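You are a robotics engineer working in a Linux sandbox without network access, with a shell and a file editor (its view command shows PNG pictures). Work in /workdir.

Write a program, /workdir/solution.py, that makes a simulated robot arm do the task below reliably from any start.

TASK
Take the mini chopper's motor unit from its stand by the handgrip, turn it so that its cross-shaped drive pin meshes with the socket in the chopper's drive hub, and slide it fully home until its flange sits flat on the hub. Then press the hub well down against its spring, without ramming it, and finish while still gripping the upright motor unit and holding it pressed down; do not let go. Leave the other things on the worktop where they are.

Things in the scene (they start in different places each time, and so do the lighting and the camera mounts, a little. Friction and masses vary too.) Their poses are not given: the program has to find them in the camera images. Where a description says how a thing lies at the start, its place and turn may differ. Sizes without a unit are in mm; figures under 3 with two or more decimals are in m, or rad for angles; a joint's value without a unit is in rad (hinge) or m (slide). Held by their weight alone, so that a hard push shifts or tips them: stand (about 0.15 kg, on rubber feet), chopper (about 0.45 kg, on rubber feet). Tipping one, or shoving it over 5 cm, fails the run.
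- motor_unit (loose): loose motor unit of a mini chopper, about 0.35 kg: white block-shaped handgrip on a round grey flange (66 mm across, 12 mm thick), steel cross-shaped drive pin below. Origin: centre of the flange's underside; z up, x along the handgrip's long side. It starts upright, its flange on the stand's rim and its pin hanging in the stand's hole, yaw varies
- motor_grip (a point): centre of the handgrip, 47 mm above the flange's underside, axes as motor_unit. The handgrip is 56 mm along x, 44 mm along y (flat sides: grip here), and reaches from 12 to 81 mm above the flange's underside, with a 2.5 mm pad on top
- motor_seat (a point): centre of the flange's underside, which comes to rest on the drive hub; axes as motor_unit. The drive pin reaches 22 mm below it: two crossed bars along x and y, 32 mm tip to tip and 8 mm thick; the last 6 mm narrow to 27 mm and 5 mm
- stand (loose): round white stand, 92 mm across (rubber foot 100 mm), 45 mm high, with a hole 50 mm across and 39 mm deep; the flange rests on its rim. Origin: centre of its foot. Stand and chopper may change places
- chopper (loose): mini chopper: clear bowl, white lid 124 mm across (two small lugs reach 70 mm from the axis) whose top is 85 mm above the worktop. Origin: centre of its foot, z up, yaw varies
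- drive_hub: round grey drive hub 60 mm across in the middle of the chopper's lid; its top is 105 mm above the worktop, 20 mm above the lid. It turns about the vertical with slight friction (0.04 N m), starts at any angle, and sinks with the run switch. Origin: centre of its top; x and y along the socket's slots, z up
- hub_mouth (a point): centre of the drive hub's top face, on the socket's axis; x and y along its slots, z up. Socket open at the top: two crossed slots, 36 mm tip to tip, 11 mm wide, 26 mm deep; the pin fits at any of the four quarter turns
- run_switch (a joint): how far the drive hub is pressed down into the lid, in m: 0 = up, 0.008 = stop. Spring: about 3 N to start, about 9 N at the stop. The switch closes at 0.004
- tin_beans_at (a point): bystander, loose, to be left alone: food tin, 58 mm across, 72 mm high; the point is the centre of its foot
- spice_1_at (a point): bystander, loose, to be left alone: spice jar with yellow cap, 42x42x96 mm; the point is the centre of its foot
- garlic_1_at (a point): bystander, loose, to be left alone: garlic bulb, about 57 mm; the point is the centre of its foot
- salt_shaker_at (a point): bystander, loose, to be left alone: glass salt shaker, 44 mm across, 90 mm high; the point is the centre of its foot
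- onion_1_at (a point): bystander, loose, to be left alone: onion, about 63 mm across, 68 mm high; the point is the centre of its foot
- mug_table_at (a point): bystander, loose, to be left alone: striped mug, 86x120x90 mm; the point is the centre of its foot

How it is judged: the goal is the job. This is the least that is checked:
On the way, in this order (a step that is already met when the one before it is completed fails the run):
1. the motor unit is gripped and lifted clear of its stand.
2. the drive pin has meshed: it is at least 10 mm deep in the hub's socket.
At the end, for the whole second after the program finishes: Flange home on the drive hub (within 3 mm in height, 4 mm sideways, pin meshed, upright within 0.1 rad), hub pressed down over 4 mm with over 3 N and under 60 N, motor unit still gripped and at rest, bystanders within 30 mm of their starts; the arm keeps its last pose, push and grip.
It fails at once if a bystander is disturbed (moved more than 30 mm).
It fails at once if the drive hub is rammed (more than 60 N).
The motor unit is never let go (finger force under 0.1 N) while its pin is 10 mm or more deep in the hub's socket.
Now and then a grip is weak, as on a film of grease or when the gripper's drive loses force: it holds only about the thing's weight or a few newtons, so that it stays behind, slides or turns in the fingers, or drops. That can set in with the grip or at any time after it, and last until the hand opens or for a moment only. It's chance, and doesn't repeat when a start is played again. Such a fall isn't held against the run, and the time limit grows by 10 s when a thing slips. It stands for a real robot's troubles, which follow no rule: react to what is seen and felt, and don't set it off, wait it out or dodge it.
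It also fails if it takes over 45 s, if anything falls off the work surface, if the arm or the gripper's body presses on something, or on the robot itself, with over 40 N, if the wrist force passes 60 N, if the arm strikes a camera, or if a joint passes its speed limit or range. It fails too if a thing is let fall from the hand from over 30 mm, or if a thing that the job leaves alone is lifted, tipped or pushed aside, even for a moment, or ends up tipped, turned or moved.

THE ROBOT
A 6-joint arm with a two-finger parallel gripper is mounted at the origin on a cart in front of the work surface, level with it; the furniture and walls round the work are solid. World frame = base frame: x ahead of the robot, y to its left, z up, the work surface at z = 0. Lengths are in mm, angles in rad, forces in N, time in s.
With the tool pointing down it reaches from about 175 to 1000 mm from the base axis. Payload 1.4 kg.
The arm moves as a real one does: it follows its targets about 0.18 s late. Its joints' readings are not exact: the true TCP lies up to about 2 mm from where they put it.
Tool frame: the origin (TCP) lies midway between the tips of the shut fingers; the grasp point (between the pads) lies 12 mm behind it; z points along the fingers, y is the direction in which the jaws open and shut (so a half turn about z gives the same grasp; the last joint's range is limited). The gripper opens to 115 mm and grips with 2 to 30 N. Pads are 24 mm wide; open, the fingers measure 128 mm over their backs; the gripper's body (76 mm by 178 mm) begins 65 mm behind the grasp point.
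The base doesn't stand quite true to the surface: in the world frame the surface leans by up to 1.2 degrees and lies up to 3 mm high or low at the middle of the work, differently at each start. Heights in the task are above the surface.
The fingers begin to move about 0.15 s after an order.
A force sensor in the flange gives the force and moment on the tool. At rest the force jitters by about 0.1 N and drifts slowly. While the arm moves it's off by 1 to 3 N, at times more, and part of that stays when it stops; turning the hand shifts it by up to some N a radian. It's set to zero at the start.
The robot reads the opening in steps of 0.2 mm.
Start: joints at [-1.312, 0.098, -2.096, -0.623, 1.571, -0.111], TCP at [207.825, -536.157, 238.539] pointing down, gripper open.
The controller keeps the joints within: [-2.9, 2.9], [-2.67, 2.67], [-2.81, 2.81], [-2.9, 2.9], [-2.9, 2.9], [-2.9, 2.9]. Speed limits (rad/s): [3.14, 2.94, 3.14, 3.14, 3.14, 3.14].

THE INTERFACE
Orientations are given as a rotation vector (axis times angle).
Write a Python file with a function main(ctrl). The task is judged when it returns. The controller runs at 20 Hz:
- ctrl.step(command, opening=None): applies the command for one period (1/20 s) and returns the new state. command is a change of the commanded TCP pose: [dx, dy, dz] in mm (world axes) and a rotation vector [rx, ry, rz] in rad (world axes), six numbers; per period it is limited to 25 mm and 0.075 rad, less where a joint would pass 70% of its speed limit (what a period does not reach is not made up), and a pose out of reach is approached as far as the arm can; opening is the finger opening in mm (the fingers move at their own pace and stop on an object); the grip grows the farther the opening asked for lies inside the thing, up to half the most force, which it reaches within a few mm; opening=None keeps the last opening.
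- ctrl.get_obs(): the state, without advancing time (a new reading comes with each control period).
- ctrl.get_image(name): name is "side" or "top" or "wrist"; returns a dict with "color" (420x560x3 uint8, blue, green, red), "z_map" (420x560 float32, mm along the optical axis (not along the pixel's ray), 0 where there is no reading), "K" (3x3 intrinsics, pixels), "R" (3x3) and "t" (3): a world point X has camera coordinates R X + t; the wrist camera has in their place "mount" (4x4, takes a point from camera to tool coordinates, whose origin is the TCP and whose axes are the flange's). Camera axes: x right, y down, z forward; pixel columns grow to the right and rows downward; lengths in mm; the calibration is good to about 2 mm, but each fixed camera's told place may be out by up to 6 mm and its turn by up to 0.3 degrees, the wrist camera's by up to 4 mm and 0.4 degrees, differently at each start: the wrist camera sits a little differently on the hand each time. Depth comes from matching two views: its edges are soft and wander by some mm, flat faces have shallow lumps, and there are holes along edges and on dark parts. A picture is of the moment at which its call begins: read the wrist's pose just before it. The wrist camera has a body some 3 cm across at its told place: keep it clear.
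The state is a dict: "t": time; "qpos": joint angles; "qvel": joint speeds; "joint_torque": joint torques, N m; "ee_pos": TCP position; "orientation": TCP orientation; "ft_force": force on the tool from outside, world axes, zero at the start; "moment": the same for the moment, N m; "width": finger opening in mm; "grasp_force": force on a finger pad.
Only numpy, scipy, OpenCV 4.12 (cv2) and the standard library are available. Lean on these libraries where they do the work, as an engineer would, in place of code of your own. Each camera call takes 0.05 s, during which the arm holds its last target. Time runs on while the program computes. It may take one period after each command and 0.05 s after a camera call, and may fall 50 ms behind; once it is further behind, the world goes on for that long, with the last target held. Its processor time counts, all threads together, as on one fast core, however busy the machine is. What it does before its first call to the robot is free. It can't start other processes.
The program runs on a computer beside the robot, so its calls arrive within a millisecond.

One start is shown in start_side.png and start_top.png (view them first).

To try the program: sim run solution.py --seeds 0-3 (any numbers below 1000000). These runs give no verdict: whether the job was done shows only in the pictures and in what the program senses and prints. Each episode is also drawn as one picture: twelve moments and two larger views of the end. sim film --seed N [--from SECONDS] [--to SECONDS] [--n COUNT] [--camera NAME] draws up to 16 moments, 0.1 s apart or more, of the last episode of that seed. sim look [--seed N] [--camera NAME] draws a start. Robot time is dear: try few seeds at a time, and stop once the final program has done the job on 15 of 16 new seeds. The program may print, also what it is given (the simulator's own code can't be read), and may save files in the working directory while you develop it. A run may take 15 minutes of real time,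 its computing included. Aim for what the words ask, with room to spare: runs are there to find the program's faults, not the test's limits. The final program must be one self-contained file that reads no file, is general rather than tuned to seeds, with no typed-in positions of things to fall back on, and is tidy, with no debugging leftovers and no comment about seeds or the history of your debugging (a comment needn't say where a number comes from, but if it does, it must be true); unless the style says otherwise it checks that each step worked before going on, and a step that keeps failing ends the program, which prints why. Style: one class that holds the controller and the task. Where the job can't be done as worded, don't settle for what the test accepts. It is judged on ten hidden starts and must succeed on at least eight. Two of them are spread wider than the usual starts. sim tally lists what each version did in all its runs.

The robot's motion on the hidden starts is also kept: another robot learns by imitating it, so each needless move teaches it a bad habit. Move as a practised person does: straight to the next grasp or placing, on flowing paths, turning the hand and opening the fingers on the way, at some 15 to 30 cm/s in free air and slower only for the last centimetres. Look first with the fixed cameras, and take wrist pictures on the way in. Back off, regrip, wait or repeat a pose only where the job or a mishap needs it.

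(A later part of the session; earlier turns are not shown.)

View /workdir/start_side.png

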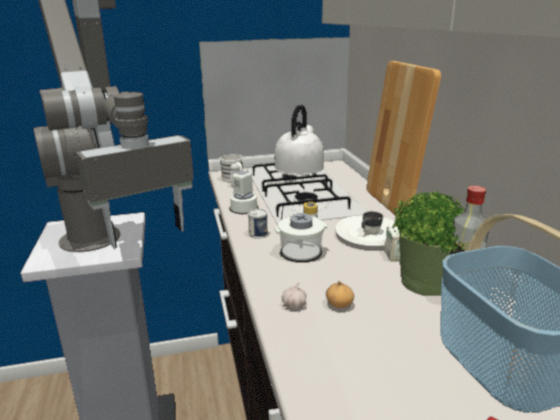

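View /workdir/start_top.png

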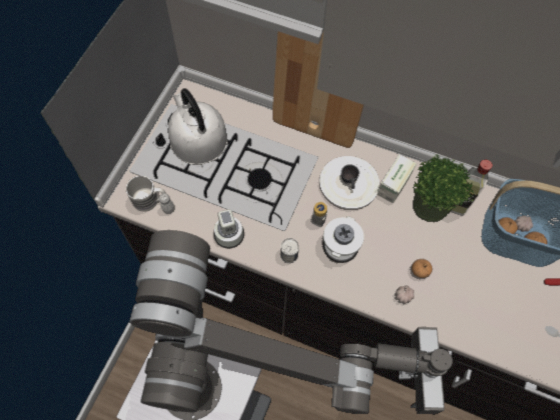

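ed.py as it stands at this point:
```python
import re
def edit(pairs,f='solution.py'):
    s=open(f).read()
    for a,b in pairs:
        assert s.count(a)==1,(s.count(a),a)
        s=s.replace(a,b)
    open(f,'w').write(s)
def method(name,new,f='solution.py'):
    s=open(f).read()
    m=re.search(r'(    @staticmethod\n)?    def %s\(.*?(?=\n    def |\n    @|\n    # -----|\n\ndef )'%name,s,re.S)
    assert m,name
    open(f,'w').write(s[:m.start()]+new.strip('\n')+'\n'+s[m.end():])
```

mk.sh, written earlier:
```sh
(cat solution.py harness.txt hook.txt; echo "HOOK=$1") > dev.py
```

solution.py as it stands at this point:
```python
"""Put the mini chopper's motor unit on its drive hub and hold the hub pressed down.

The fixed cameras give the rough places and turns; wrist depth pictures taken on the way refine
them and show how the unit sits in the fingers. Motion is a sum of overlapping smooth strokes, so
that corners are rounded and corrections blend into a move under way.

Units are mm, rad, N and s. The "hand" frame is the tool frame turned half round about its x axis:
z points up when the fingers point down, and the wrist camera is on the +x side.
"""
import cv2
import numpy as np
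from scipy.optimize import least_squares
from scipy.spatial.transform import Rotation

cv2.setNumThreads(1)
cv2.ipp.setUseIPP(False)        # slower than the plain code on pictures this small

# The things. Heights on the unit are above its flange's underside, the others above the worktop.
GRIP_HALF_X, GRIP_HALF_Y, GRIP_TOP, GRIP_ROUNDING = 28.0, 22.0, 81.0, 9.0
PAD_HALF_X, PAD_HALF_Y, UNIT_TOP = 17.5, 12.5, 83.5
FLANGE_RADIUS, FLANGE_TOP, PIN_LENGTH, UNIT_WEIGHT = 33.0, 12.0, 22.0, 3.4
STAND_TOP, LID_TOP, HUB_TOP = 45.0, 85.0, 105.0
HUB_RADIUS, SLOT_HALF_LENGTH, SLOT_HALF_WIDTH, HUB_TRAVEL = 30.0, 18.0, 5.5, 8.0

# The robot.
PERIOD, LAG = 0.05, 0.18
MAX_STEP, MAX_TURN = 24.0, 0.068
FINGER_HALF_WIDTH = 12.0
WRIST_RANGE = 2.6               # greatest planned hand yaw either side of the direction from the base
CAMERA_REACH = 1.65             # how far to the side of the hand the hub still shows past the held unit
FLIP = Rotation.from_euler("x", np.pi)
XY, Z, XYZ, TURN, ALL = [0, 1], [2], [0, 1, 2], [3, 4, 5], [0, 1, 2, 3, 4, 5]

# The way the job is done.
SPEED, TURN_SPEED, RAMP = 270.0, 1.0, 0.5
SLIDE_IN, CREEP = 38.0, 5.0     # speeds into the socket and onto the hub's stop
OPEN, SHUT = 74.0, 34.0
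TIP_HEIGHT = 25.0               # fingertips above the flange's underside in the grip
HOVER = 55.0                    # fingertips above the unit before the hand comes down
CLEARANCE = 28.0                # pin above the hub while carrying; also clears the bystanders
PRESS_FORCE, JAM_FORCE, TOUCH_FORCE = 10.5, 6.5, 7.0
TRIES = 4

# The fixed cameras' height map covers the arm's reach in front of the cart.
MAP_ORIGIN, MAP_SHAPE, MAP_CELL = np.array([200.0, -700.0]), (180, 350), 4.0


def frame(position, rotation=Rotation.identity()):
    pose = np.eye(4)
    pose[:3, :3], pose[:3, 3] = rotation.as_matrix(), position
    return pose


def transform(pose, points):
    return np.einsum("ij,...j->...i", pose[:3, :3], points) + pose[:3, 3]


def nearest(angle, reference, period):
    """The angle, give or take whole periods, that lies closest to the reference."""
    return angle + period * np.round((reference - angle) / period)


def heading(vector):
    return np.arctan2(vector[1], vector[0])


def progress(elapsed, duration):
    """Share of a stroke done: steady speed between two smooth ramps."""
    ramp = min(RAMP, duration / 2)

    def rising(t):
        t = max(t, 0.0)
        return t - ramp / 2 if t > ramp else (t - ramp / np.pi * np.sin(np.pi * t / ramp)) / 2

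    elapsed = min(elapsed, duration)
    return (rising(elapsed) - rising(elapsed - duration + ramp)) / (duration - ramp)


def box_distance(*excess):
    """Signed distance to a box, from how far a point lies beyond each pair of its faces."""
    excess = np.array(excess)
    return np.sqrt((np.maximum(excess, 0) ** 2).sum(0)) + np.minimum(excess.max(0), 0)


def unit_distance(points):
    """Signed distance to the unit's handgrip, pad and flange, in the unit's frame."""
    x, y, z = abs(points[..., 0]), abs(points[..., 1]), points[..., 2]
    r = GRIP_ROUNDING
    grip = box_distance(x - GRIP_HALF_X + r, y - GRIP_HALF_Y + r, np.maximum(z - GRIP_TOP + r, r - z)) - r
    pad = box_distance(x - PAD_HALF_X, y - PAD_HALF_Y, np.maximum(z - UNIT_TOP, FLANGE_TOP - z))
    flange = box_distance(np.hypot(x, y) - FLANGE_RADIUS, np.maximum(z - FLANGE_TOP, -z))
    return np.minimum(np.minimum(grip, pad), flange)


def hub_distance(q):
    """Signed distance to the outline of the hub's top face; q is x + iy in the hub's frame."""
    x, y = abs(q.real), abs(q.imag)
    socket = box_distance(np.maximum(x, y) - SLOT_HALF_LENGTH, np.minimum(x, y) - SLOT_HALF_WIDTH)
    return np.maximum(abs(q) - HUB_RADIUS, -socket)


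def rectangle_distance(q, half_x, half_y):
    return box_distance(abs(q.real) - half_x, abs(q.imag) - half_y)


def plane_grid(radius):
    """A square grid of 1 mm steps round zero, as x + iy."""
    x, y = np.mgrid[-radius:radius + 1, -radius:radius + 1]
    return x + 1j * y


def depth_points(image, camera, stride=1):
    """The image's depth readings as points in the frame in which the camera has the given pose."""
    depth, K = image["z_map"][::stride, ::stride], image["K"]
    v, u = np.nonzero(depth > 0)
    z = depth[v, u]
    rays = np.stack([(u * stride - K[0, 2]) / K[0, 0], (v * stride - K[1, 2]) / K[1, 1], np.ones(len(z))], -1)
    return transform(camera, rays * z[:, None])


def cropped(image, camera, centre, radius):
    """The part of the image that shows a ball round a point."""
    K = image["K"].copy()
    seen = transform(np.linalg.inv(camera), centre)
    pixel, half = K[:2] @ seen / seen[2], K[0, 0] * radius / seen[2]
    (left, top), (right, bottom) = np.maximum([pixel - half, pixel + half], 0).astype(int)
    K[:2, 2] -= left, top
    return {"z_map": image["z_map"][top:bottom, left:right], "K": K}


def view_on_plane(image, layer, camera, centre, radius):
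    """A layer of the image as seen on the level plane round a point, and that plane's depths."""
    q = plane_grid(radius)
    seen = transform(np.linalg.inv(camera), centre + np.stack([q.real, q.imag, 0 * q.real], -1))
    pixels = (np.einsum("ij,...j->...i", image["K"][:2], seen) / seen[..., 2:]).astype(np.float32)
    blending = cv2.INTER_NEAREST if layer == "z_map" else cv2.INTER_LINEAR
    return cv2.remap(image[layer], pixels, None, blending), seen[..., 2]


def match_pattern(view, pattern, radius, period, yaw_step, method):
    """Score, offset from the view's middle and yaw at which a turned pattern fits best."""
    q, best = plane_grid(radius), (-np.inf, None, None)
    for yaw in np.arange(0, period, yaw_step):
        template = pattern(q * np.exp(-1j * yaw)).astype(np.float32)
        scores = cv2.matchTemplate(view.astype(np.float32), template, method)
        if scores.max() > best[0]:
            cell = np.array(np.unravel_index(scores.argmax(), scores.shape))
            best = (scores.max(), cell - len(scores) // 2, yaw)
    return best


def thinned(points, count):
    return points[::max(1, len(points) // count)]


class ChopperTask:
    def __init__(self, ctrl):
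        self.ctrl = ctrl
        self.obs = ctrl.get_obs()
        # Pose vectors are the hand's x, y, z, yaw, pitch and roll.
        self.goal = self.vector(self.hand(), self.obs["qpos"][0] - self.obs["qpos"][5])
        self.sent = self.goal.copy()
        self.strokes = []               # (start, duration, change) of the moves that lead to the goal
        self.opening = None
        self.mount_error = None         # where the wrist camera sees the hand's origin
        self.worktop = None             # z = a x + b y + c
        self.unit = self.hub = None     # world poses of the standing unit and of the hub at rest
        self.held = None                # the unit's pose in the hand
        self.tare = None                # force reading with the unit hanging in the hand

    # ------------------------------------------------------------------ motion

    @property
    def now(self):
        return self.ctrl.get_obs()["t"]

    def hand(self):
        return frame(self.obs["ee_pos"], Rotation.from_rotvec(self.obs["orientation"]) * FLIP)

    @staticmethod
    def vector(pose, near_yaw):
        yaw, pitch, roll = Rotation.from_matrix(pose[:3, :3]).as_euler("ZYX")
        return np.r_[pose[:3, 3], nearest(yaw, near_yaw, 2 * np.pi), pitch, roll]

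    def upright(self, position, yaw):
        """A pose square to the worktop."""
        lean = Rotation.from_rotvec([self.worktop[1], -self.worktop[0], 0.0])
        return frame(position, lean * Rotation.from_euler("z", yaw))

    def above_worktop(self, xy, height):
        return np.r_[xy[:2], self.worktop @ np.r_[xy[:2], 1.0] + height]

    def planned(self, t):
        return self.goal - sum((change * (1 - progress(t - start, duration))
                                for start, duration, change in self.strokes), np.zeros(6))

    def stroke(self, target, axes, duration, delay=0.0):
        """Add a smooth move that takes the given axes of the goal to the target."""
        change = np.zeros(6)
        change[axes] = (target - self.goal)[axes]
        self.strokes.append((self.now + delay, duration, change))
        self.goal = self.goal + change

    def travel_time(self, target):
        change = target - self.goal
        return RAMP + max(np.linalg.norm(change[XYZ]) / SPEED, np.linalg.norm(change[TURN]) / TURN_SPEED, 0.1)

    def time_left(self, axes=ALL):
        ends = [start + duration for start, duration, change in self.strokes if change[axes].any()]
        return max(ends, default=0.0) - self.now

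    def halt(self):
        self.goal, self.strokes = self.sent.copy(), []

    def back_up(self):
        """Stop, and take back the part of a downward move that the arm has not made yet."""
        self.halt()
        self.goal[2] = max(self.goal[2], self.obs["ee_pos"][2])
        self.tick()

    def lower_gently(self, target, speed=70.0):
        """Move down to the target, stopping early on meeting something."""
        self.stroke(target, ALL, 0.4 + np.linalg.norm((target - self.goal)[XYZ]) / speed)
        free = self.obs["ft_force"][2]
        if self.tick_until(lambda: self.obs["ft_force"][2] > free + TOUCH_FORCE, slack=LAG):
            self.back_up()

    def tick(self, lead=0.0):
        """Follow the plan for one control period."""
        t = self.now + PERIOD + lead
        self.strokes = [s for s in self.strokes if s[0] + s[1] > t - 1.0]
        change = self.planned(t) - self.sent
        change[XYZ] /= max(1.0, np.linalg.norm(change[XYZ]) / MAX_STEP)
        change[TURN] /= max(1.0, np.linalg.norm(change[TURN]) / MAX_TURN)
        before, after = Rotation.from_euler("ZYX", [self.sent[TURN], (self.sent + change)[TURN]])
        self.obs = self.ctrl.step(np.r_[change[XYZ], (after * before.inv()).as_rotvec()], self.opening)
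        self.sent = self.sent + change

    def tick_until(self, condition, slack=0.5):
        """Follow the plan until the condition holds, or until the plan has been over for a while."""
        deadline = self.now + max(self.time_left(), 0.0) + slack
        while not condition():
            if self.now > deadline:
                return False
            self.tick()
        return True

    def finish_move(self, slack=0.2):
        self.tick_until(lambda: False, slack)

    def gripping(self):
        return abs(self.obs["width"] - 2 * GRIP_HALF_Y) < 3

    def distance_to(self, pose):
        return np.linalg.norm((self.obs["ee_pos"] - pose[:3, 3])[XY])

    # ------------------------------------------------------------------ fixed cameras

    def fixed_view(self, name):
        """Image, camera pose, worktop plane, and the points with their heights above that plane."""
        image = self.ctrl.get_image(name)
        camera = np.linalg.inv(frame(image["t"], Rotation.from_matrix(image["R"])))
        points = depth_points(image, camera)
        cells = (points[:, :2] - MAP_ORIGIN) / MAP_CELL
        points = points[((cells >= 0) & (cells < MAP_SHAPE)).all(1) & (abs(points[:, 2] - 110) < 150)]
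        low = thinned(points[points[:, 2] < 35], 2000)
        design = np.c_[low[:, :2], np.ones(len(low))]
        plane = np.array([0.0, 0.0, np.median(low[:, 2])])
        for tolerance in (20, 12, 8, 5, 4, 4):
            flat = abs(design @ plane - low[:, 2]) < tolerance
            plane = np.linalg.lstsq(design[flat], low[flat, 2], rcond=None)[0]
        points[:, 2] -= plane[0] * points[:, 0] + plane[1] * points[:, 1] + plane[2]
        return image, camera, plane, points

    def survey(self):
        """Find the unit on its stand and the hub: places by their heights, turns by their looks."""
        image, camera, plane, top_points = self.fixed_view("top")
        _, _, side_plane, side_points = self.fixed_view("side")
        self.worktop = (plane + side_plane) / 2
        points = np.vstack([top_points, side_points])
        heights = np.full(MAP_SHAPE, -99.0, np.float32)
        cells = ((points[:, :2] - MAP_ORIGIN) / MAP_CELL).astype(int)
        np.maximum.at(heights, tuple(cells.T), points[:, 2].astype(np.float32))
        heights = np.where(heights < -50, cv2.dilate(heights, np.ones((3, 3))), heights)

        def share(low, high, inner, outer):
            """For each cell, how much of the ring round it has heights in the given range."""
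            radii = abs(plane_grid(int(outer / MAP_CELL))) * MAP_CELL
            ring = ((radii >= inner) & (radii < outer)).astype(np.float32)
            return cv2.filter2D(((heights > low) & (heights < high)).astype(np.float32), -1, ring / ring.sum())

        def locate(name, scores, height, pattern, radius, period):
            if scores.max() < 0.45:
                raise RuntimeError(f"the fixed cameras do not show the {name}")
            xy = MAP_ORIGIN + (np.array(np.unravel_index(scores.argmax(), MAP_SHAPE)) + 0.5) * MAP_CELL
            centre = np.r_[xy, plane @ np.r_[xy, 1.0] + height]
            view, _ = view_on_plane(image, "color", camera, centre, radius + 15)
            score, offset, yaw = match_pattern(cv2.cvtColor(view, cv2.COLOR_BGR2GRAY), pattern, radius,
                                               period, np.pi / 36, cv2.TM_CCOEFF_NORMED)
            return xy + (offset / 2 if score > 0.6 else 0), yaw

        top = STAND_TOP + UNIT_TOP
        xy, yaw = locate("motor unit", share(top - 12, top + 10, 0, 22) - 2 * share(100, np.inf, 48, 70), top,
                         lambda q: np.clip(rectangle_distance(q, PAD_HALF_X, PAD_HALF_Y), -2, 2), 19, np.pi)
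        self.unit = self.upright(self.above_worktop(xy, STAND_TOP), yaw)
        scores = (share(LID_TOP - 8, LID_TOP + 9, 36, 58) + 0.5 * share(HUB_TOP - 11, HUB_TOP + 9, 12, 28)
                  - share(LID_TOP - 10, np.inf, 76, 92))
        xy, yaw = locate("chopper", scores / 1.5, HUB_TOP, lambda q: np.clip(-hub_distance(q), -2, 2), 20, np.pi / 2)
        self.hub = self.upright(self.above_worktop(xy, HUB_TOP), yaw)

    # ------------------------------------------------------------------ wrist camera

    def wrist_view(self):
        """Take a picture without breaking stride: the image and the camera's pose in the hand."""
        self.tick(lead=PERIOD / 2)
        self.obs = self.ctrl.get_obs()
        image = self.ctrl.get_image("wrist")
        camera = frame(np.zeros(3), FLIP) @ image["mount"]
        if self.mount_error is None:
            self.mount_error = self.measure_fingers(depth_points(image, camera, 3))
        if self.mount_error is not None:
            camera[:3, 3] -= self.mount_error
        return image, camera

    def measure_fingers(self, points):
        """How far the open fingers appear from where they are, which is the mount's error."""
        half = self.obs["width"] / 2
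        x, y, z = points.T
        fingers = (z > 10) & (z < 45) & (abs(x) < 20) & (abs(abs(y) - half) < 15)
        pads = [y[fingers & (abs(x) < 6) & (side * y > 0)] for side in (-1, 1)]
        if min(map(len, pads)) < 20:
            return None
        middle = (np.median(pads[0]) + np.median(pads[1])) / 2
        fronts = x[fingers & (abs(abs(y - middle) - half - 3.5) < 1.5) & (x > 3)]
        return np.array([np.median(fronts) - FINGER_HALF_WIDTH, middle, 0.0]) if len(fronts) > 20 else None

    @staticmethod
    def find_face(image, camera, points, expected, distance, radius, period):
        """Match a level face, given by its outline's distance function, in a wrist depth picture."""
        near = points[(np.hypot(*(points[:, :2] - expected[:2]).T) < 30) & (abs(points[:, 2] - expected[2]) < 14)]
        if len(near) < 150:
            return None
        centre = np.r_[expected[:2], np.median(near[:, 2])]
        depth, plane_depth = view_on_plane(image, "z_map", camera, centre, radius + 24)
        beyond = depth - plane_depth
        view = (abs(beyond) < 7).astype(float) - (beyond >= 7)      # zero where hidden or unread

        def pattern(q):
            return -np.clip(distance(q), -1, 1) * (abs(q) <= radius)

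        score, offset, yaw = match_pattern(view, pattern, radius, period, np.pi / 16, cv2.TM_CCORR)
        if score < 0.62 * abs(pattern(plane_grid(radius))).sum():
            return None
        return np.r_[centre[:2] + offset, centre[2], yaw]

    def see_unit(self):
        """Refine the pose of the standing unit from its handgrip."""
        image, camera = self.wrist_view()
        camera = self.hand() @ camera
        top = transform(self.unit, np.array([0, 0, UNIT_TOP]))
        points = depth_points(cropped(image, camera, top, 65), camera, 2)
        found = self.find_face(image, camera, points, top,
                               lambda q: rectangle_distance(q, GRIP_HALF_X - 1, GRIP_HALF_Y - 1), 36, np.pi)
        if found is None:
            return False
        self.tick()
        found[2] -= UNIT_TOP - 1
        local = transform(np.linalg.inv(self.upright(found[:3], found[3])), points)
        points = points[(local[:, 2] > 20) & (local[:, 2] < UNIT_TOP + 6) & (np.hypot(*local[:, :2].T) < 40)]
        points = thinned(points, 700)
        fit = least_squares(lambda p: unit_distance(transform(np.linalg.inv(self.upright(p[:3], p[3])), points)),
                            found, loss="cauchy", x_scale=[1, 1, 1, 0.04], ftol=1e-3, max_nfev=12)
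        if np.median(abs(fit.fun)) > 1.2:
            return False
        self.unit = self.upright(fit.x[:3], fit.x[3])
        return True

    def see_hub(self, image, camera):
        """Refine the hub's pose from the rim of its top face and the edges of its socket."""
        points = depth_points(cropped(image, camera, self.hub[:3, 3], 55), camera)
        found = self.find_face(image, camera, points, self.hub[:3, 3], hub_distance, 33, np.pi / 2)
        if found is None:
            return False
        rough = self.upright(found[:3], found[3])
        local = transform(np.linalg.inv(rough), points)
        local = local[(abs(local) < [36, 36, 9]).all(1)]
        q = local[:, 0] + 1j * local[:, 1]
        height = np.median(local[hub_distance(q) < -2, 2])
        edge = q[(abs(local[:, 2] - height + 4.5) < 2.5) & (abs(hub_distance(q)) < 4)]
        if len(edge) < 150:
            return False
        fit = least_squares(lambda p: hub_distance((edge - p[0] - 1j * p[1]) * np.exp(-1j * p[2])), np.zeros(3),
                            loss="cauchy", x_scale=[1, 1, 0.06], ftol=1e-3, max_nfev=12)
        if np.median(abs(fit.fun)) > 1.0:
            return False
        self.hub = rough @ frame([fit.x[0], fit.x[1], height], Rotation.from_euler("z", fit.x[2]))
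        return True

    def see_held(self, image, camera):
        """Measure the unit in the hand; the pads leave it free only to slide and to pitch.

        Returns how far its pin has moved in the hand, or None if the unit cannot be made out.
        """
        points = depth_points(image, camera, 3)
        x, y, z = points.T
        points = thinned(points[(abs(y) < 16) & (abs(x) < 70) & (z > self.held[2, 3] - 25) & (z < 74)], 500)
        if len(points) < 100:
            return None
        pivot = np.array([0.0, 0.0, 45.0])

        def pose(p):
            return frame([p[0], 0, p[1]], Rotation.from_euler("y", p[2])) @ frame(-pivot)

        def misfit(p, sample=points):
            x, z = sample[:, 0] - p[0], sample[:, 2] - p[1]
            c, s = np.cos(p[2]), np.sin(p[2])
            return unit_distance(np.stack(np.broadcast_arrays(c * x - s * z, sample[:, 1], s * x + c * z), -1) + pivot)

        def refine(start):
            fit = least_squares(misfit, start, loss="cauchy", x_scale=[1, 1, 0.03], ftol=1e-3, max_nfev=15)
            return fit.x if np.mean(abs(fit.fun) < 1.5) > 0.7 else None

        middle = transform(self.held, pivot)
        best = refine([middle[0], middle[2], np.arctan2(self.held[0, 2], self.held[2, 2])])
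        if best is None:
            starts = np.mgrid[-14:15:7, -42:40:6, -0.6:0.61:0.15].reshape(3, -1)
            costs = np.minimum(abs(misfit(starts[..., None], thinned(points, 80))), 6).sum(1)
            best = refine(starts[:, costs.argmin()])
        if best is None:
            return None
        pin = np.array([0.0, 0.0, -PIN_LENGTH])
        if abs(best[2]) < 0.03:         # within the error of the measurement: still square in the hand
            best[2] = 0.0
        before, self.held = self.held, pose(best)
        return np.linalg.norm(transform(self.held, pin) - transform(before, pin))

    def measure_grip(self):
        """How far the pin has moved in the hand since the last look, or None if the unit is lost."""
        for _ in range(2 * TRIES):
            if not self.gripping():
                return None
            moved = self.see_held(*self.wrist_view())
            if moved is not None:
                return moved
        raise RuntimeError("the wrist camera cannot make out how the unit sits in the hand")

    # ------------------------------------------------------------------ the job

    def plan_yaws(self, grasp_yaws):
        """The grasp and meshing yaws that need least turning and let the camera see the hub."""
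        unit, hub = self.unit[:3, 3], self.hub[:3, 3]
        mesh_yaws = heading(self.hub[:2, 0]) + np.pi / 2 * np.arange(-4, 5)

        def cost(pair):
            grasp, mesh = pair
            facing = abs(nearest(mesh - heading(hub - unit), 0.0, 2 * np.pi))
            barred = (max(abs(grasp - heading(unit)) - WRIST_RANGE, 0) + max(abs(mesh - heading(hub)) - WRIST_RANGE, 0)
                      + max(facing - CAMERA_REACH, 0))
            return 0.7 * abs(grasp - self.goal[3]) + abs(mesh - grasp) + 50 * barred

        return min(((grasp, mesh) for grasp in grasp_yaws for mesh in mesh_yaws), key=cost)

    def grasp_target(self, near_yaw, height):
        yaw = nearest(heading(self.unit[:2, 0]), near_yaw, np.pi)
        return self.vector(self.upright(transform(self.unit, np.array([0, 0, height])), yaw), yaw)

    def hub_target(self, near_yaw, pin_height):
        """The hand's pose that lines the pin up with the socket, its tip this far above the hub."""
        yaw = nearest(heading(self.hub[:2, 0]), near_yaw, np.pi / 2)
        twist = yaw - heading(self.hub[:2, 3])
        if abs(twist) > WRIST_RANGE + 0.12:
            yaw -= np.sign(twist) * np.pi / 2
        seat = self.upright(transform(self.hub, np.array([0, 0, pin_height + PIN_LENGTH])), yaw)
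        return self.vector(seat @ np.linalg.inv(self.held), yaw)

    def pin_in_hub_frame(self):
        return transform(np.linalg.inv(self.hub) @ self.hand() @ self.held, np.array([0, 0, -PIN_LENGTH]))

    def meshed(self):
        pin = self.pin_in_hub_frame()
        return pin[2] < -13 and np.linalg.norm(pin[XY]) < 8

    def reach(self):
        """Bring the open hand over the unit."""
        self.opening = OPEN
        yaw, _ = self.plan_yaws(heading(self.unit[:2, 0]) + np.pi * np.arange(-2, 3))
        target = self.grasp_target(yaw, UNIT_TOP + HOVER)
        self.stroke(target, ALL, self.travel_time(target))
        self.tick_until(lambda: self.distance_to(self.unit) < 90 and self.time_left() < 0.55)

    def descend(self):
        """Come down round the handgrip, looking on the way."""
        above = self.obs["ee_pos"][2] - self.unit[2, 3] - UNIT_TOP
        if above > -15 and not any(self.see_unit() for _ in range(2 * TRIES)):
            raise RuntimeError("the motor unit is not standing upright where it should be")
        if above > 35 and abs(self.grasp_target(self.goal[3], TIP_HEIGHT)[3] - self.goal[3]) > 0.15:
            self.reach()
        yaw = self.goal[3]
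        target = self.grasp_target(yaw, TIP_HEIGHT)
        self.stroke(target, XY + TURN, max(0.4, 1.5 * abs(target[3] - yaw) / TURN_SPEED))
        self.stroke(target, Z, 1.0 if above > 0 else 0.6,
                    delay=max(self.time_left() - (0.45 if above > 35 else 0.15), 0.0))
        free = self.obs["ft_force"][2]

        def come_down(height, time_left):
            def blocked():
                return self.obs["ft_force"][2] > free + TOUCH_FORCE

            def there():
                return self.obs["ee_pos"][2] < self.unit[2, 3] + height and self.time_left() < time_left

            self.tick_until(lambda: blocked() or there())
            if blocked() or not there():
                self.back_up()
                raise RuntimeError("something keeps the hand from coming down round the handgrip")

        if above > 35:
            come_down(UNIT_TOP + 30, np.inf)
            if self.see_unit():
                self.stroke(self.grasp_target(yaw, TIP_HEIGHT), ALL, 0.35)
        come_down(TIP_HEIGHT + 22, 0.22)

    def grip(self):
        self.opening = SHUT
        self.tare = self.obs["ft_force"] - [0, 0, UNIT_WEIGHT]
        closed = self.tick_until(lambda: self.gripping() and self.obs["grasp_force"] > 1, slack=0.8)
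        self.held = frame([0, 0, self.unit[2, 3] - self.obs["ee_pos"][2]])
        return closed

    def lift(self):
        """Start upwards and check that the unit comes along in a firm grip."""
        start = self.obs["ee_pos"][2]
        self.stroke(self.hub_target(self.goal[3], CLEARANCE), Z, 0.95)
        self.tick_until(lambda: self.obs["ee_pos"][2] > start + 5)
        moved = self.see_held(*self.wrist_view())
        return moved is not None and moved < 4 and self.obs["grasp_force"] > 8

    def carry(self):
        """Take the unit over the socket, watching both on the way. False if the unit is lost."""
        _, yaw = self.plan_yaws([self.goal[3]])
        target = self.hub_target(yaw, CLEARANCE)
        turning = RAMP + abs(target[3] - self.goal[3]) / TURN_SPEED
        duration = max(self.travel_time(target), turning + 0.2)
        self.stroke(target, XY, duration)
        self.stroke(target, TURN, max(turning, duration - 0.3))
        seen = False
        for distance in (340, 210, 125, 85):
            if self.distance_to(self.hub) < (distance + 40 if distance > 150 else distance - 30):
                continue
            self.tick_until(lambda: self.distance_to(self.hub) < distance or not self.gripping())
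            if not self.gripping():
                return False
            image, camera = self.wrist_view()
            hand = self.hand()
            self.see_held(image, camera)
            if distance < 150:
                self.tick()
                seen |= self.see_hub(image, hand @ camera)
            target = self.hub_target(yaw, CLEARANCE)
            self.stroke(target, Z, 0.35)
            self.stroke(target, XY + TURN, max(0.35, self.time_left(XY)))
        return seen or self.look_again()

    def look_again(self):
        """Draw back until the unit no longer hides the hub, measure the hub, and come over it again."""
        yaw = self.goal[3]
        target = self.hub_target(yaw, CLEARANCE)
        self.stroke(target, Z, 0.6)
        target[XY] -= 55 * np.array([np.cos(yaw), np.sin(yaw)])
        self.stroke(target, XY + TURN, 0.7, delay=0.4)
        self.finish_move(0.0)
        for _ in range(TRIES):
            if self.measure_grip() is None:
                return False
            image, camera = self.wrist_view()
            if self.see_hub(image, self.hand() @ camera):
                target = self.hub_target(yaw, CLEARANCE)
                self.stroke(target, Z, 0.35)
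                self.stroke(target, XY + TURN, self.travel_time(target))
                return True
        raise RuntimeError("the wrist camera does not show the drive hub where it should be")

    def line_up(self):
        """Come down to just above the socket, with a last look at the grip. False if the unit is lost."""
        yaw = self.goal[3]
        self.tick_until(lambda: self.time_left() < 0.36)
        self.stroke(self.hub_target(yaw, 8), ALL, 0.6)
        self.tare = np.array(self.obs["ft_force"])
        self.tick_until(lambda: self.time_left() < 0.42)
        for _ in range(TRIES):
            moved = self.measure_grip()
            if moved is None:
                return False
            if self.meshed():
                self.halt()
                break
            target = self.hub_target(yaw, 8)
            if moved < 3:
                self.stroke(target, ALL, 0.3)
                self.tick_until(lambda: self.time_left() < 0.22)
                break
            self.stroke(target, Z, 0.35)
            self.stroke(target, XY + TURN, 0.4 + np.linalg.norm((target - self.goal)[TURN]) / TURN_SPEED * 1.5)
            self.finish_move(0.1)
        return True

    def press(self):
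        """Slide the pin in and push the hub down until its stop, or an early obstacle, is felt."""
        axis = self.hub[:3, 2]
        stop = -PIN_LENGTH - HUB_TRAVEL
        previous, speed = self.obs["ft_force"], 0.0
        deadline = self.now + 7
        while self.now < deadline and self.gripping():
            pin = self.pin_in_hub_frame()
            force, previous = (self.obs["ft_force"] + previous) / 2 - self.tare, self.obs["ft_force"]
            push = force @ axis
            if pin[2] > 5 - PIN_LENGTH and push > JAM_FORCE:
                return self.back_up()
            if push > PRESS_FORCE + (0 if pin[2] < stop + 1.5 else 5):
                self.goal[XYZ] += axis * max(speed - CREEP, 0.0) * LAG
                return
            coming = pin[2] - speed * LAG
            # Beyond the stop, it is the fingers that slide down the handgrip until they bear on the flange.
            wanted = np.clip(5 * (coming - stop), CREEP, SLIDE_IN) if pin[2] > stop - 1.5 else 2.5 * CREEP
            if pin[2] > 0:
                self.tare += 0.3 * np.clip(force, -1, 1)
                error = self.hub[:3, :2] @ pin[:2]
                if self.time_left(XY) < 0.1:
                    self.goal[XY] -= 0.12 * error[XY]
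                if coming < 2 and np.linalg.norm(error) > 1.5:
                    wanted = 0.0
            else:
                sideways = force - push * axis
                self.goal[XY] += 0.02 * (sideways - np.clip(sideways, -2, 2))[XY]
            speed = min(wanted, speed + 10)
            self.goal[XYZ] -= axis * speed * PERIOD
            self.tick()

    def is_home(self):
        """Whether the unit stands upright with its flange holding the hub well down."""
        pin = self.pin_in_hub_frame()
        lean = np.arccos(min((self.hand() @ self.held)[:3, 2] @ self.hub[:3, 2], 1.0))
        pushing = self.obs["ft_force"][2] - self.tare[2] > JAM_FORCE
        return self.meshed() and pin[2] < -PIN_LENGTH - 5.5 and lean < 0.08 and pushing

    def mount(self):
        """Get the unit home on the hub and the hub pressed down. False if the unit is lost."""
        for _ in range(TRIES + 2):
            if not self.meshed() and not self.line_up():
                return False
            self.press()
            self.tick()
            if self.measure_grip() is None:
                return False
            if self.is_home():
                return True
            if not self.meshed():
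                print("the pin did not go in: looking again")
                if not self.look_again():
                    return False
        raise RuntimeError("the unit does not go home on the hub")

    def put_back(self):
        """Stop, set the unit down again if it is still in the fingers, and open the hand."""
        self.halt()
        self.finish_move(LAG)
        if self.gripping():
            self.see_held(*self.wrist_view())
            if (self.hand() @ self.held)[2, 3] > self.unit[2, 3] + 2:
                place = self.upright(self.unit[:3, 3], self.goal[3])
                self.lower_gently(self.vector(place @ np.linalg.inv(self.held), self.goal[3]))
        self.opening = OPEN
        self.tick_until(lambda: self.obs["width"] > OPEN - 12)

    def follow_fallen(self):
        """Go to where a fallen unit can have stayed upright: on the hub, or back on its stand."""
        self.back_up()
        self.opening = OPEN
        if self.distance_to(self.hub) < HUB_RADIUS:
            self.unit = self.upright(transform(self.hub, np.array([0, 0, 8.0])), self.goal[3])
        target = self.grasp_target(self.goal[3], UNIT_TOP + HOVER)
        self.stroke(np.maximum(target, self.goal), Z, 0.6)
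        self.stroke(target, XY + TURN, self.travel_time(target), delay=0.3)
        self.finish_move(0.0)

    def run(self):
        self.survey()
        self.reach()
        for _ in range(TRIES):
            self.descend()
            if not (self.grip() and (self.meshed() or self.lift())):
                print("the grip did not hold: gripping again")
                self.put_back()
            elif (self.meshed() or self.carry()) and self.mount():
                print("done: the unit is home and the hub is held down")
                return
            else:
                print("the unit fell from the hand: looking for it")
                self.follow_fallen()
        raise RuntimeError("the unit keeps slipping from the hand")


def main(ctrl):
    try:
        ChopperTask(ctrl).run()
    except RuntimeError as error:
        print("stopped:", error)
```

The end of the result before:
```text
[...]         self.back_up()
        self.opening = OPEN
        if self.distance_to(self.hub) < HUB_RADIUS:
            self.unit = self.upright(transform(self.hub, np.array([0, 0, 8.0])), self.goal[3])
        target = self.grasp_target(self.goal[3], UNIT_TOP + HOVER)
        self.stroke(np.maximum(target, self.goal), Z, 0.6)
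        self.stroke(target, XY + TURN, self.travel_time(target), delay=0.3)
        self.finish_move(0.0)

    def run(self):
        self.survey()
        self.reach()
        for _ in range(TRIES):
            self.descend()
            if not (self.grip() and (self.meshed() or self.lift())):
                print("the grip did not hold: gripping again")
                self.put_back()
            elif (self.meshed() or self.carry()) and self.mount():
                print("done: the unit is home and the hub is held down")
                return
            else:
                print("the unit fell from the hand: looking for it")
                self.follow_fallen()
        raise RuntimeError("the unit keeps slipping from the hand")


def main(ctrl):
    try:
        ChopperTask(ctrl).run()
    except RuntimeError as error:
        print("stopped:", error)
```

```bash
cd /workdir; cat > e6.py <<'E'
from ed import *
edit([('        if self.mount_error is None:\n','        if self.mount_error is None and self.opening == OPEN:\n'),
('TRIES = 4\n','MESHED_DEPTH = 15.0             # deeper than the pin\'s narrowed end can get by pushing the hub down\nTRIES = 4\n'),
('pin[2] < -13 and','pin[2] < -MESHED_DEPTH and'),
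('''            if pin[2] > 5 - PIN_LENGTH and push > JAM_FORCE:
                return self.back_up()
''','''            if pin[2] > -MESHED_DEPTH and push > JAM_FORCE:
                self.back_up()
                return
'''),
('10.5, 6.5, 7.0','10.5, 6.5, 8.0'),
('''looking on the way."""
        above''','''looking on the way. False if the hand is blocked."""
        above'''),
('''        def come_down(height, time_left):
            def blocked():
                return self.obs["ft_force"][2] > free + TOUCH_FORCE

            def there():
                return self.obs["ee_pos"][2] < self.unit[2, 3] + height and self.time_left() < time_left

            self.tick_until(lambda: blocked() or there())
            if blocked() or not there():
                self.back_up()
                raise RuntimeError("something keeps the hand from coming down round the handgrip")

        if above > 35:
            come_down(UNIT_TOP + 30, np.inf)
            if self.see_unit():
                self.stroke(self.grasp_target(yaw, TIP_HEIGHT), ALL, 0.35)
        come_down(TIP_HEIGHT + 22, 0.22)

    def grip(self):
''','''        def below(height):
            return self.obs["ee_pos"][2] < self.unit[2, 3] + height

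        def blocked():
            return self.obs["ft_force"][2] > free + TOUCH_FORCE

        if above > 35 and self.tick_until(lambda: below(UNIT_TOP + 30)) and self.see_unit():
            self.stroke(self.grasp_target(yaw, TIP_HEIGHT), ALL, 0.35)
        arrived = self.tick_until(lambda: blocked() or (below(TIP_HEIGHT + 22) and self.time_left() < 0.22))
        return arrived and not blocked()

    def grip(self):
        """Close the fingers. False if they do not close on the handgrip's flat sides."""
'''),
('''    def meshed(self):
''','''    def meshed(self):
        """Whether the pin is well inside the socket."""
'''),
])
method('follow_fallen','''
    def hover_again(self):
        """Stop, rise with the hand open, and come over the place where the unit should stand."""
        self.back_up()
        self.opening = OPEN
        target = self.grasp_target(self.goal[3], UNIT_TOP + HOVER)
        self.stroke(np.maximum(target, self.goal), Z, 0.6)
        self.stroke(target, XY + TURN, self.travel_time(target), delay=0.3)
        self.finish_move(0.0)
''')
method('run','''
    def run(self):
        self.survey()
        self.reach()
        for _ in range(TRIES):
            if not self.descend():
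                print("the hand was blocked on its way down: looking again")
                self.hover_again()
            elif not (self.grip() and (self.meshed() or self.lift())):
                print("the grip did not hold: gripping again")
                self.put_back()
            elif (self.meshed() or self.carry()) and self.mount():
                depth = -self.pin_in_hub_frame()[2] - PIN_LENGTH
                push = self.obs["ft_force"][2] - self.tare[2]
                print(f"done: the unit is home and holds the hub {depth:.1f} mm down with {push:.0f} N")
                return
            else:
                # It can only have stayed upright on the hub or back on its stand.
                print("the unit fell from the hand: looking for it")
                if self.distance_to(self.hub) < HUB_RADIUS:
                    self.unit = self.upright(transform(self.hub, np.array([0, 0, 8.0])), self.goal[3])
                self.hover_again()
        raise RuntimeError("the hand cannot get a lasting grip on the unit")
''')
edit([('It can only have stayed upright on the hub or back on its stand.','It can be taken again if it has stayed upright, on the hub or back on its stand.')])
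E
python3 e6.py
sh mk.sh "None
_gt=ChopperTask.grasp_target;_l=ChopperTask.lift
def _g(self,y,h):
    v=_gt(self,y,h)
    if h==TIP_HEIGHT: v[4]+=.25; v[2]+=8
    return v
ChopperTask.grasp_target=_g
ChopperTask.lift=lambda s:(_l(s),True)[1]"; sim run dev.py --seeds 30 | grep -v -e drawn
sh mk.sh "None
_lu=ChopperTask.line_up;_st=[]
def _bad(self):
    if not _st: _st.append(1); self.hub=self.hub@frame([2,-2,0],Rotation.from_euler('z',.08)); self.stroke(self.hub_target(self.goal[3],CLEARANCE),ALL,.3)
    return _lu(self)
ChopperTask.line_up=_bad"; sim run dev.py --seeds 21 | grep -v -e drawn -e see_held
```

```text
seed 30: ran (10.8 s, 0.05 s of it while the program computed)
  peaks (forces smoothed over 0.04 s; joint_speed as a share of its limit): {'wrist_N': 12.42, 'joint_speed': 0.32}
  printed:
    done: the unit is home and holds the hub 7.6 mm down with 13 N
    key 237303
     0.00- 0.15 survey None (([486.  , 101.  ,  41.89,  20.01]), ([ 600.  , -198.  ,  105.95,   70.  ]))
     0.15- 2.85 reach None 
     2.85- 3.00 see_unit True (([490.15, 105.46,  39.78,  23.64]), 50, ([-1.29, -0.73,  0.  ]))
     3.60- 3.75 see_unit True (([489.87, 104.43,  39.19,  23.53]), 1, ([-1.29, -0.73,  0.  ]))
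     2.85- 3.95 descend True 
     3.95- 4.35 grip True 
     4.85- 4.85 see_held 12.7 (([  7.4 , -34.58, -13.73]), 15.0)
     4.35- 4.85 lift False 
     5.80- 5.80 see_held 0.0 (([  7.37, -34.54, -13.74]), 15.0)
     6.15- 6.15 see_held 0.1 (([  7.43, -34.6 , -13.73]), 15.0)
     6.20- 6.20 see_hub True (([ 606.34, -193.12,  103.61,   71.36]), ([ 67., -49., -77.]))
     6.30- 6.30 see_held 0.2 (([  7.29, -34.63, -13.65]), 15.0)
     6.35- 6.35 see_hub True (([ 606.29, -193.13,  103.95,   71.1 ]), ([ 46., -20., -80.]))
     4.85- 6.35 carry True 
     6.65- 6.65 see_held 0.0 (([  7.33, -34.64, -13.62]), 15.0)
     6.35- 6.75 line_up True 
     6.75- 8.30 press None [ -0.52  -1.36 -29.68]
     8.45- 8.45 see_held 0.9 (([  6.68, -34.7 , -12.92]), 15.0)
     8.45- 8.45 is_home True [ -0.52  -0.68 -29.65]
    final F [-4.86  3.36 14.69]  max lat 6.2  max z 14.9 grasp 15.0
1 run
seed 21: ran (13.9 s)
  peaks (forces smoothed over 0.04 s; joint_speed as a share of its limit): {'wrist_N': 14.88, 'joint_speed': 0.22}
  printed:
    the pin did not go in: looking again
    done: the unit is home and holds the hub 8.0 mm down with 14 N
    key 262300
     0.00- 0.10 survey None (([507.5, 138.5,  51.4,  15. ]), ([ 542.  , -141.  ,  111.94,   80.01]))
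     0.10- 2.95 reach None 
     2.95- 3.10 see_unit True (([502.78, 134.77,  46.17,  16.49]), 40, ([ 2.31, -0.62,  0.  ]))
     3.65- 3.80 see_unit True (([503.61, 134.45,  46.26,  16.07]), 0, ([ 2.31, -0.62,  0.  ]))
     2.95- 4.00 descend True 
     4.00- 4.40 grip True 
     4.40- 4.90 lift True 
     6.05- 6.05 see_hub True (([ 537.76, -144.69,  108.6 ,   78.76]), ([ 19., -82., -82.]))
     6.20- 6.20 see_hub True (([ 537.21, -144.65,  108.66,   79.21]), ([  9., -46., -81.]))
     4.90- 6.20 carry True 
     6.20- 6.60 line_up True 
     6.60- 7.50 press None [ -0.57  -1.61 -14.94]
     7.65- 7.65 is_home False [ -0.61   0.56 -14.63]
     9.00- 9.00 see_hub True (([ 536.4 , -143.66,  108.7 ,   79.06]), ([ 46.,  -1., -79.]))
     7.65- 9.00 look_again True 
     9.00- 9.75 line_up True 
     9.75-11.40 press None [ -0.06  -1.41 -30.13]
    11.55-11.55 is_home True [ -0.1   -1.15 -30.02]
    final F [-4.47  1.84 15.43]  max lat 5.2  max z 15.7 grasp 15.0
1 run
```

```bash
cd /workdir; awk 'length>120' solution.py; sim run solution.py --seeds 100-115 | grep -v printed; sim tally | tail -3
```

```text
seed 100: ran (10.03 s, 0.13 s of it while the program computed)
  peaks (forces smoothed over 0.04 s; joint_speed as a share of its limit): {'wrist_N': 12.0, 'joint_speed': 0.21}
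    done: the unit is home and holds the hub 8.2 mm down with 15 N
seed 101: ran (9.27 s, 0.12 s of it while the program computed)
  peaks (forces smoothed over 0.04 s; joint_speed as a share of its limit): {'wrist_N': 13.34, 'joint_speed': 0.19}
    done: the unit is home and holds the hub 8.0 mm down with 15 N
seed 102: ran (10.26 s, 0.16 s of it while the program computed)
  peaks (forces smoothed over 0.04 s; joint_speed as a share of its limit): {'wrist_N': 13.48, 'joint_speed': 0.23}
    done: the unit is home and holds the hub 7.7 mm down with 15 N
seed 103: ran (10.2 s, 0.4 s of it while the program computed)
  peaks (forces smoothed over 0.04 s; joint_speed as a share of its limit): {'wrist_N': 12.88, 'joint_speed': 0.26}
    done: the unit is home and holds the hub 8.3 mm down with 15 N
seed 104: ran (9.9 s)
  peaks (forces smoothed over 0.04 s; joint_speed as a share of its limit): {'wrist_N': 16.71, 'joint_speed': 0.42}
    done: the unit is home and holds the hub 8.2 mm down with 17 N
seed 105: ran (10.2 s, 0.05 s of it while the program computed)
  peaks (forces smoothed over 0.04 s; joint_speed as a share of its limit): {'wrist_N': 15.35, 'joint_speed': 0.23}
    done: the unit is home and holds the hub 7.3 mm down with 15 N
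seed 106: ran (10.21 s, 0.06 s of it while the program computed)
  peaks (forces smoothed over 0.04 s; joint_speed as a share of its limit): {'wrist_N': 12.55, 'joint_speed': 0.21}
    done: the unit is home and holds the hub 8.3 mm down with 15 N
seed 107: ran (10.42 s, 0.07 s of it while the program computed)
  peaks (forces smoothed over 0.04 s; joint_speed as a share of its limit): {'wrist_N': 18.09, 'joint_speed': 0.34}
    done: the unit is home and holds the hub 8.2 mm down with 17 N
seed 108: ran (10.95 s, 0.55 s of it while the program computed)
  peaks (forces smoothed over 0.04 s; joint_speed as a share of its limit): {'wrist_N': 14.15, 'joint_speed': 0.3}
    done: the unit is home and holds the hub 7.6 mm down with 15 N
seed 109: ran (10.15 s)
  peaks (forces smoothed over 0.04 s; joint_speed as a share of its limit): {'wrist_N': 14.81, 'joint_speed': 0.25}
    done: the unit is home and holds the hub 8.8 mm down with 16 N
seed 110: ran (11.03 s, 1.08 s of it while the program computed)
  peaks (forces smoothed over 0.04 s; joint_speed as a share of its limit): {'wrist_N': 15.13, 'joint_speed': 0.25}
    done: the unit is home and holds the hub 8.7 mm down with 16 N
seed 111: ran (10.92 s, 1.42 s of it while the program computed)
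  peaks (forces smoothed over 0.04 s; joint_speed as a share of its limit): {'wrist_N': 12.25, 'joint_speed': 0.36}
    done: the unit is home and holds the hub 7.9 mm down with 14 N
seed 112: ran (10.05 s)
  peaks (forces smoothed over 0.04 s; joint_speed as a share of its limit): {'wrist_N': 14.96, 'joint_speed': 0.22}
    done: the unit is home and holds the hub 7.6 mm down with 15 N
seed 113: ran (9.1 s)
  peaks (forces smoothed over 0.04 s; joint_speed as a share of its limit): {'wrist_N': 14.58, 'joint_speed': 0.23}
    done: the unit is home and holds the hub 7.9 mm down with 15 N
seed 114: ran (9.85 s, 0.05 s of it while the program computed)
  peaks (forces smoothed over 0.04 s; joint_speed as a share of its limit): {'wrist_N': 12.96, 'joint_speed': 0.2}
    done: the unit is home and holds the hub 8.3 mm down with 14 N
seed 115: ran (10.86 s, 0.06 s of it while the program computed)
  peaks (forces smoothed over 0.04 s; joint_speed as a share of its limit): {'wrist_N': 13.69, 'joint_speed': 0.33}
    done: the unit is home and holds the hub 8.6 mm down with 14 N
seed 100 drawn, picture: /workdir/pics/film_71_100.png
seed 101 drawn, picture: /workdir/pics/film_71_101.png
seed 102 drawn, picture: /workdir/pics/film_71_102.png
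seed 103 drawn, picture: /workdir/pics/film_71_103.png
seed 104 drawn, picture: /workdir/pics/film_71_104.png
seed 105 drawn, picture: /workdir/pics/film_71_105.png
seed 106 drawn, picture: /workdir/pics/film_71_106.png
seed 107 drawn, picture: /workdir/pics/film_71_107.png
seed 108 drawn, picture: /workdir/pics/film_71_108.png
seed 109 drawn, picture: /workdir/pics/film_71_109.png
seed 110 drawn, picture: /workdir/pics/film_71_110.png
seed 111 drawn, picture: /workdir/pics/film_71_111.png
seed 112 drawn, picture: /workdir/pics/film_71_112.png
seed 113 drawn, picture: /workdir/pics/film_71_113.png
seed 114 drawn, picture: /workdir/pics/film_71_114.png
seed 115 drawn, picture: /workdir/pics/film_71_115.png
16 run
version 22, dev.py: 1 runs, on seeds 30; peak wrist force 12 N, highest fall 0 mm, largest shift of a thing to be left alone 2 mm
version 23, dev.py: 1 runs, on seeds 21; peak wrist force 15 N, highest fall 0 mm, largest shift of a thing to be left alone 2 mm
version 24, solution.py as it stands: 16 runs, on seeds 100-115; peak wrist force 18 N, highest fall 0 mm, largest shift of a thing to be left alone 2 mm
```

```bash
cd /workdir; python3 -c "
import cv2,numpy as np
T=[cv2.resize(cv2.imread('pics/film_71_%d.png'%s)[675:],None,fx=.5,fy=.5,interpolation=cv2.INTER_AREA) for s in range(100,116)]
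T+=[T[0]*0]*2
cv2.imwrite('pics/a.png',np.vstack([np.hstack(T[i:i+3]) for i in range(0,18,3)]))"; sim film --seed 111 --from 0 --to 9 --n 16 --camera side
```

View /workdir/pics/a.png

View /workdir/pics/film_71_111.png

```text
picture: /workdir/pics/part_3_111.png
```

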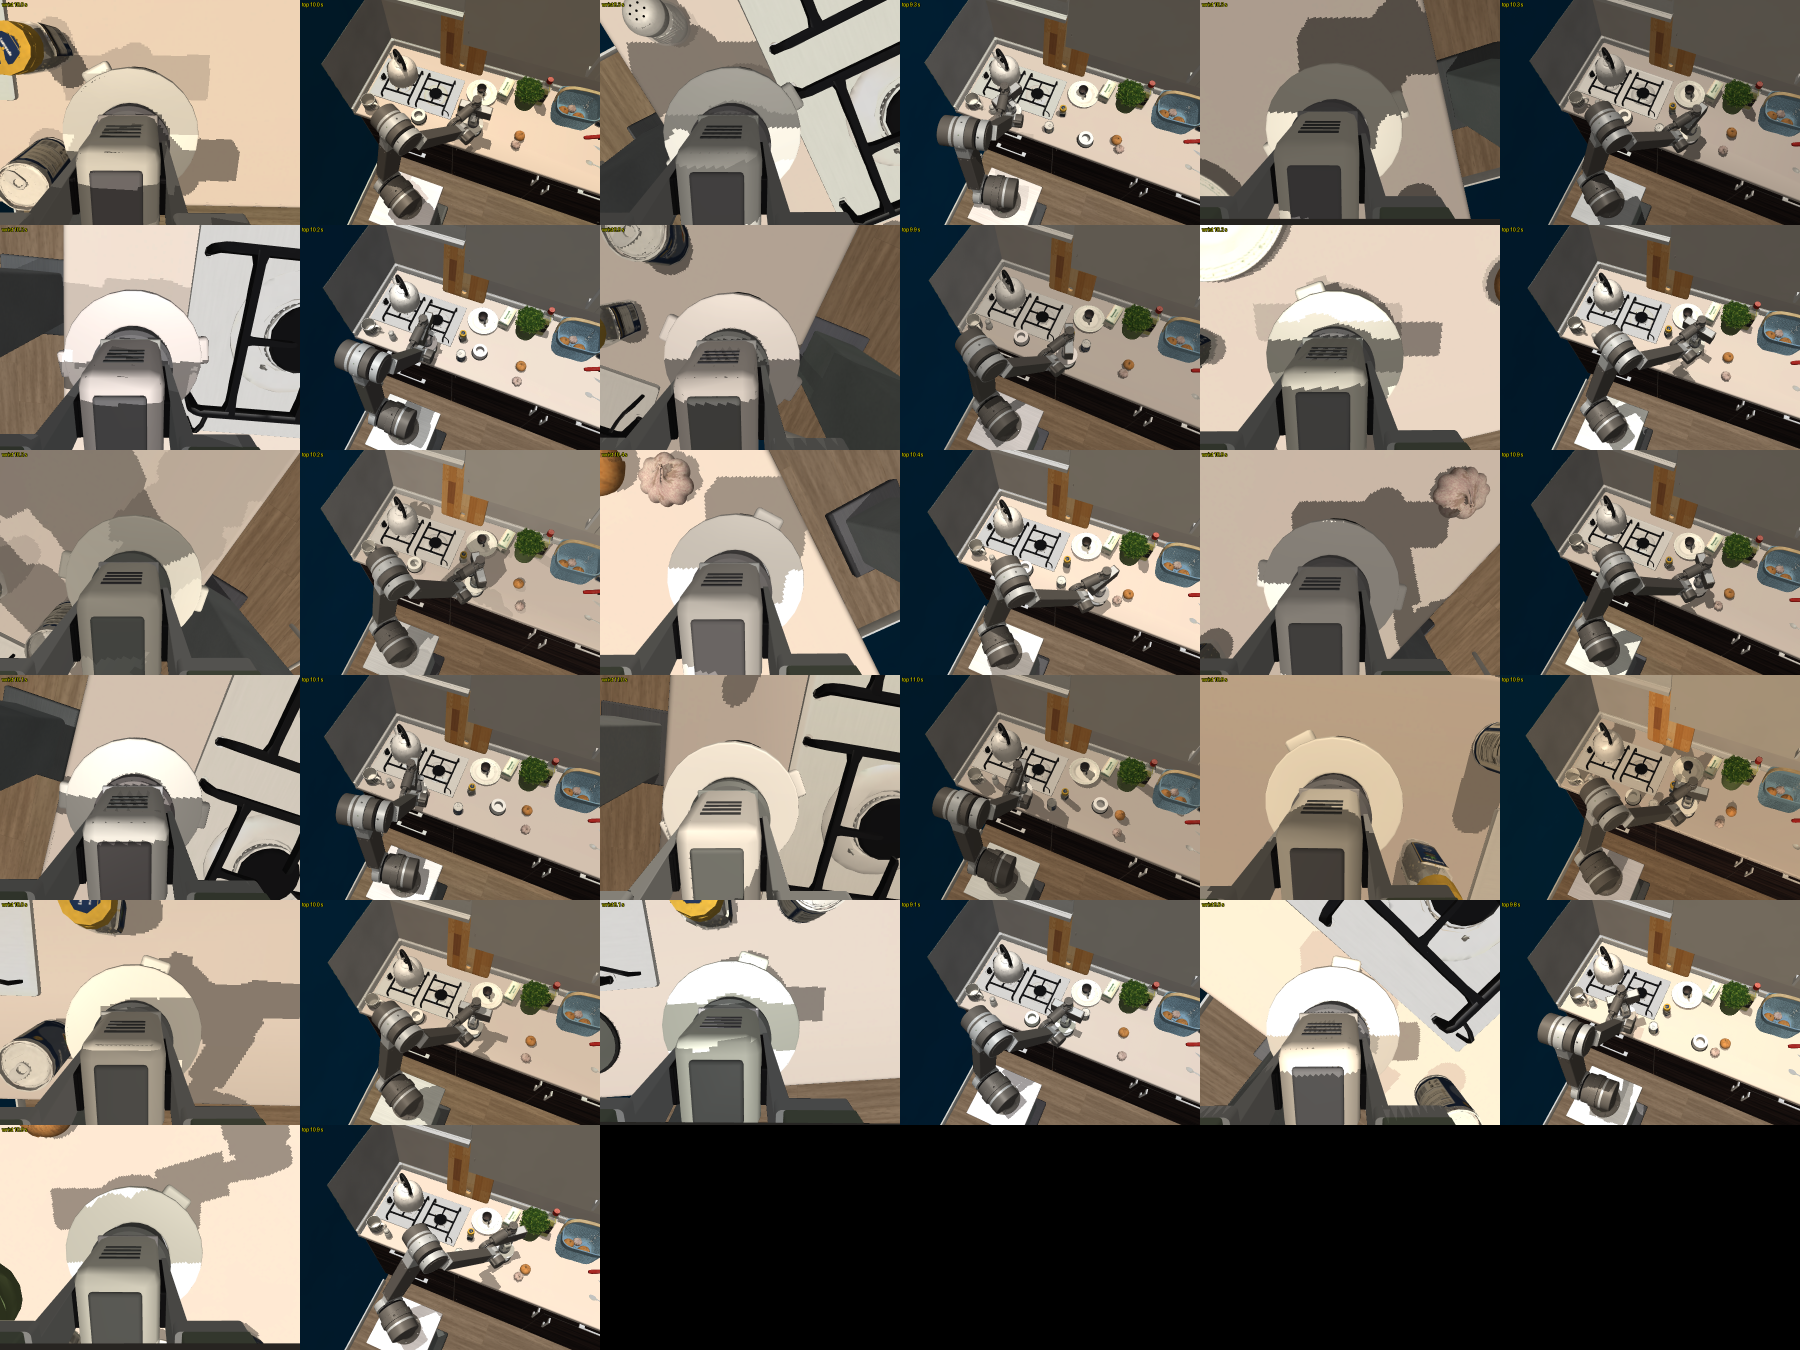

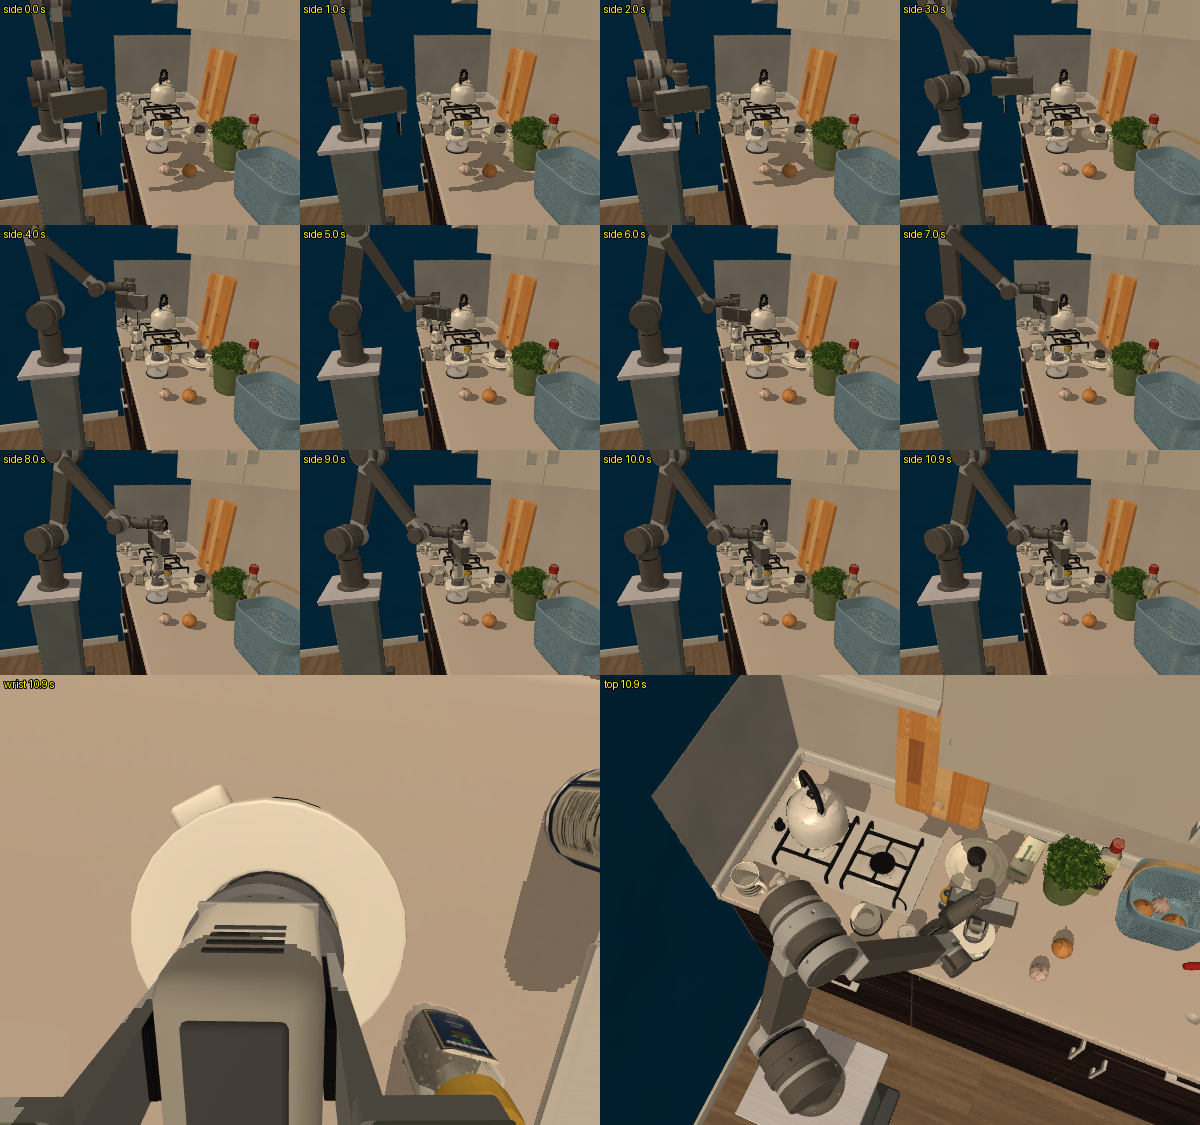

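```bash
cd /workdir; rm -rf d __pycache__ cap.py coarse.py dev.py e[1-6].py ed.py ex.py fit*.py harness.txt hook.txt lg.py mk.sh o.txt sp.py t[12].py v*.py; ls; wc -l solution.py; sim tally | tail -1
```

```text
pics
solution.py
start_side.png
start_top.png
709 solution.py
version 24, solution.py as it stands: 16 runs, on seeds 100-115; peak wrist force 18 N, highest fall 0 mm, largest shift of a thing to be left alone 2 mm
```

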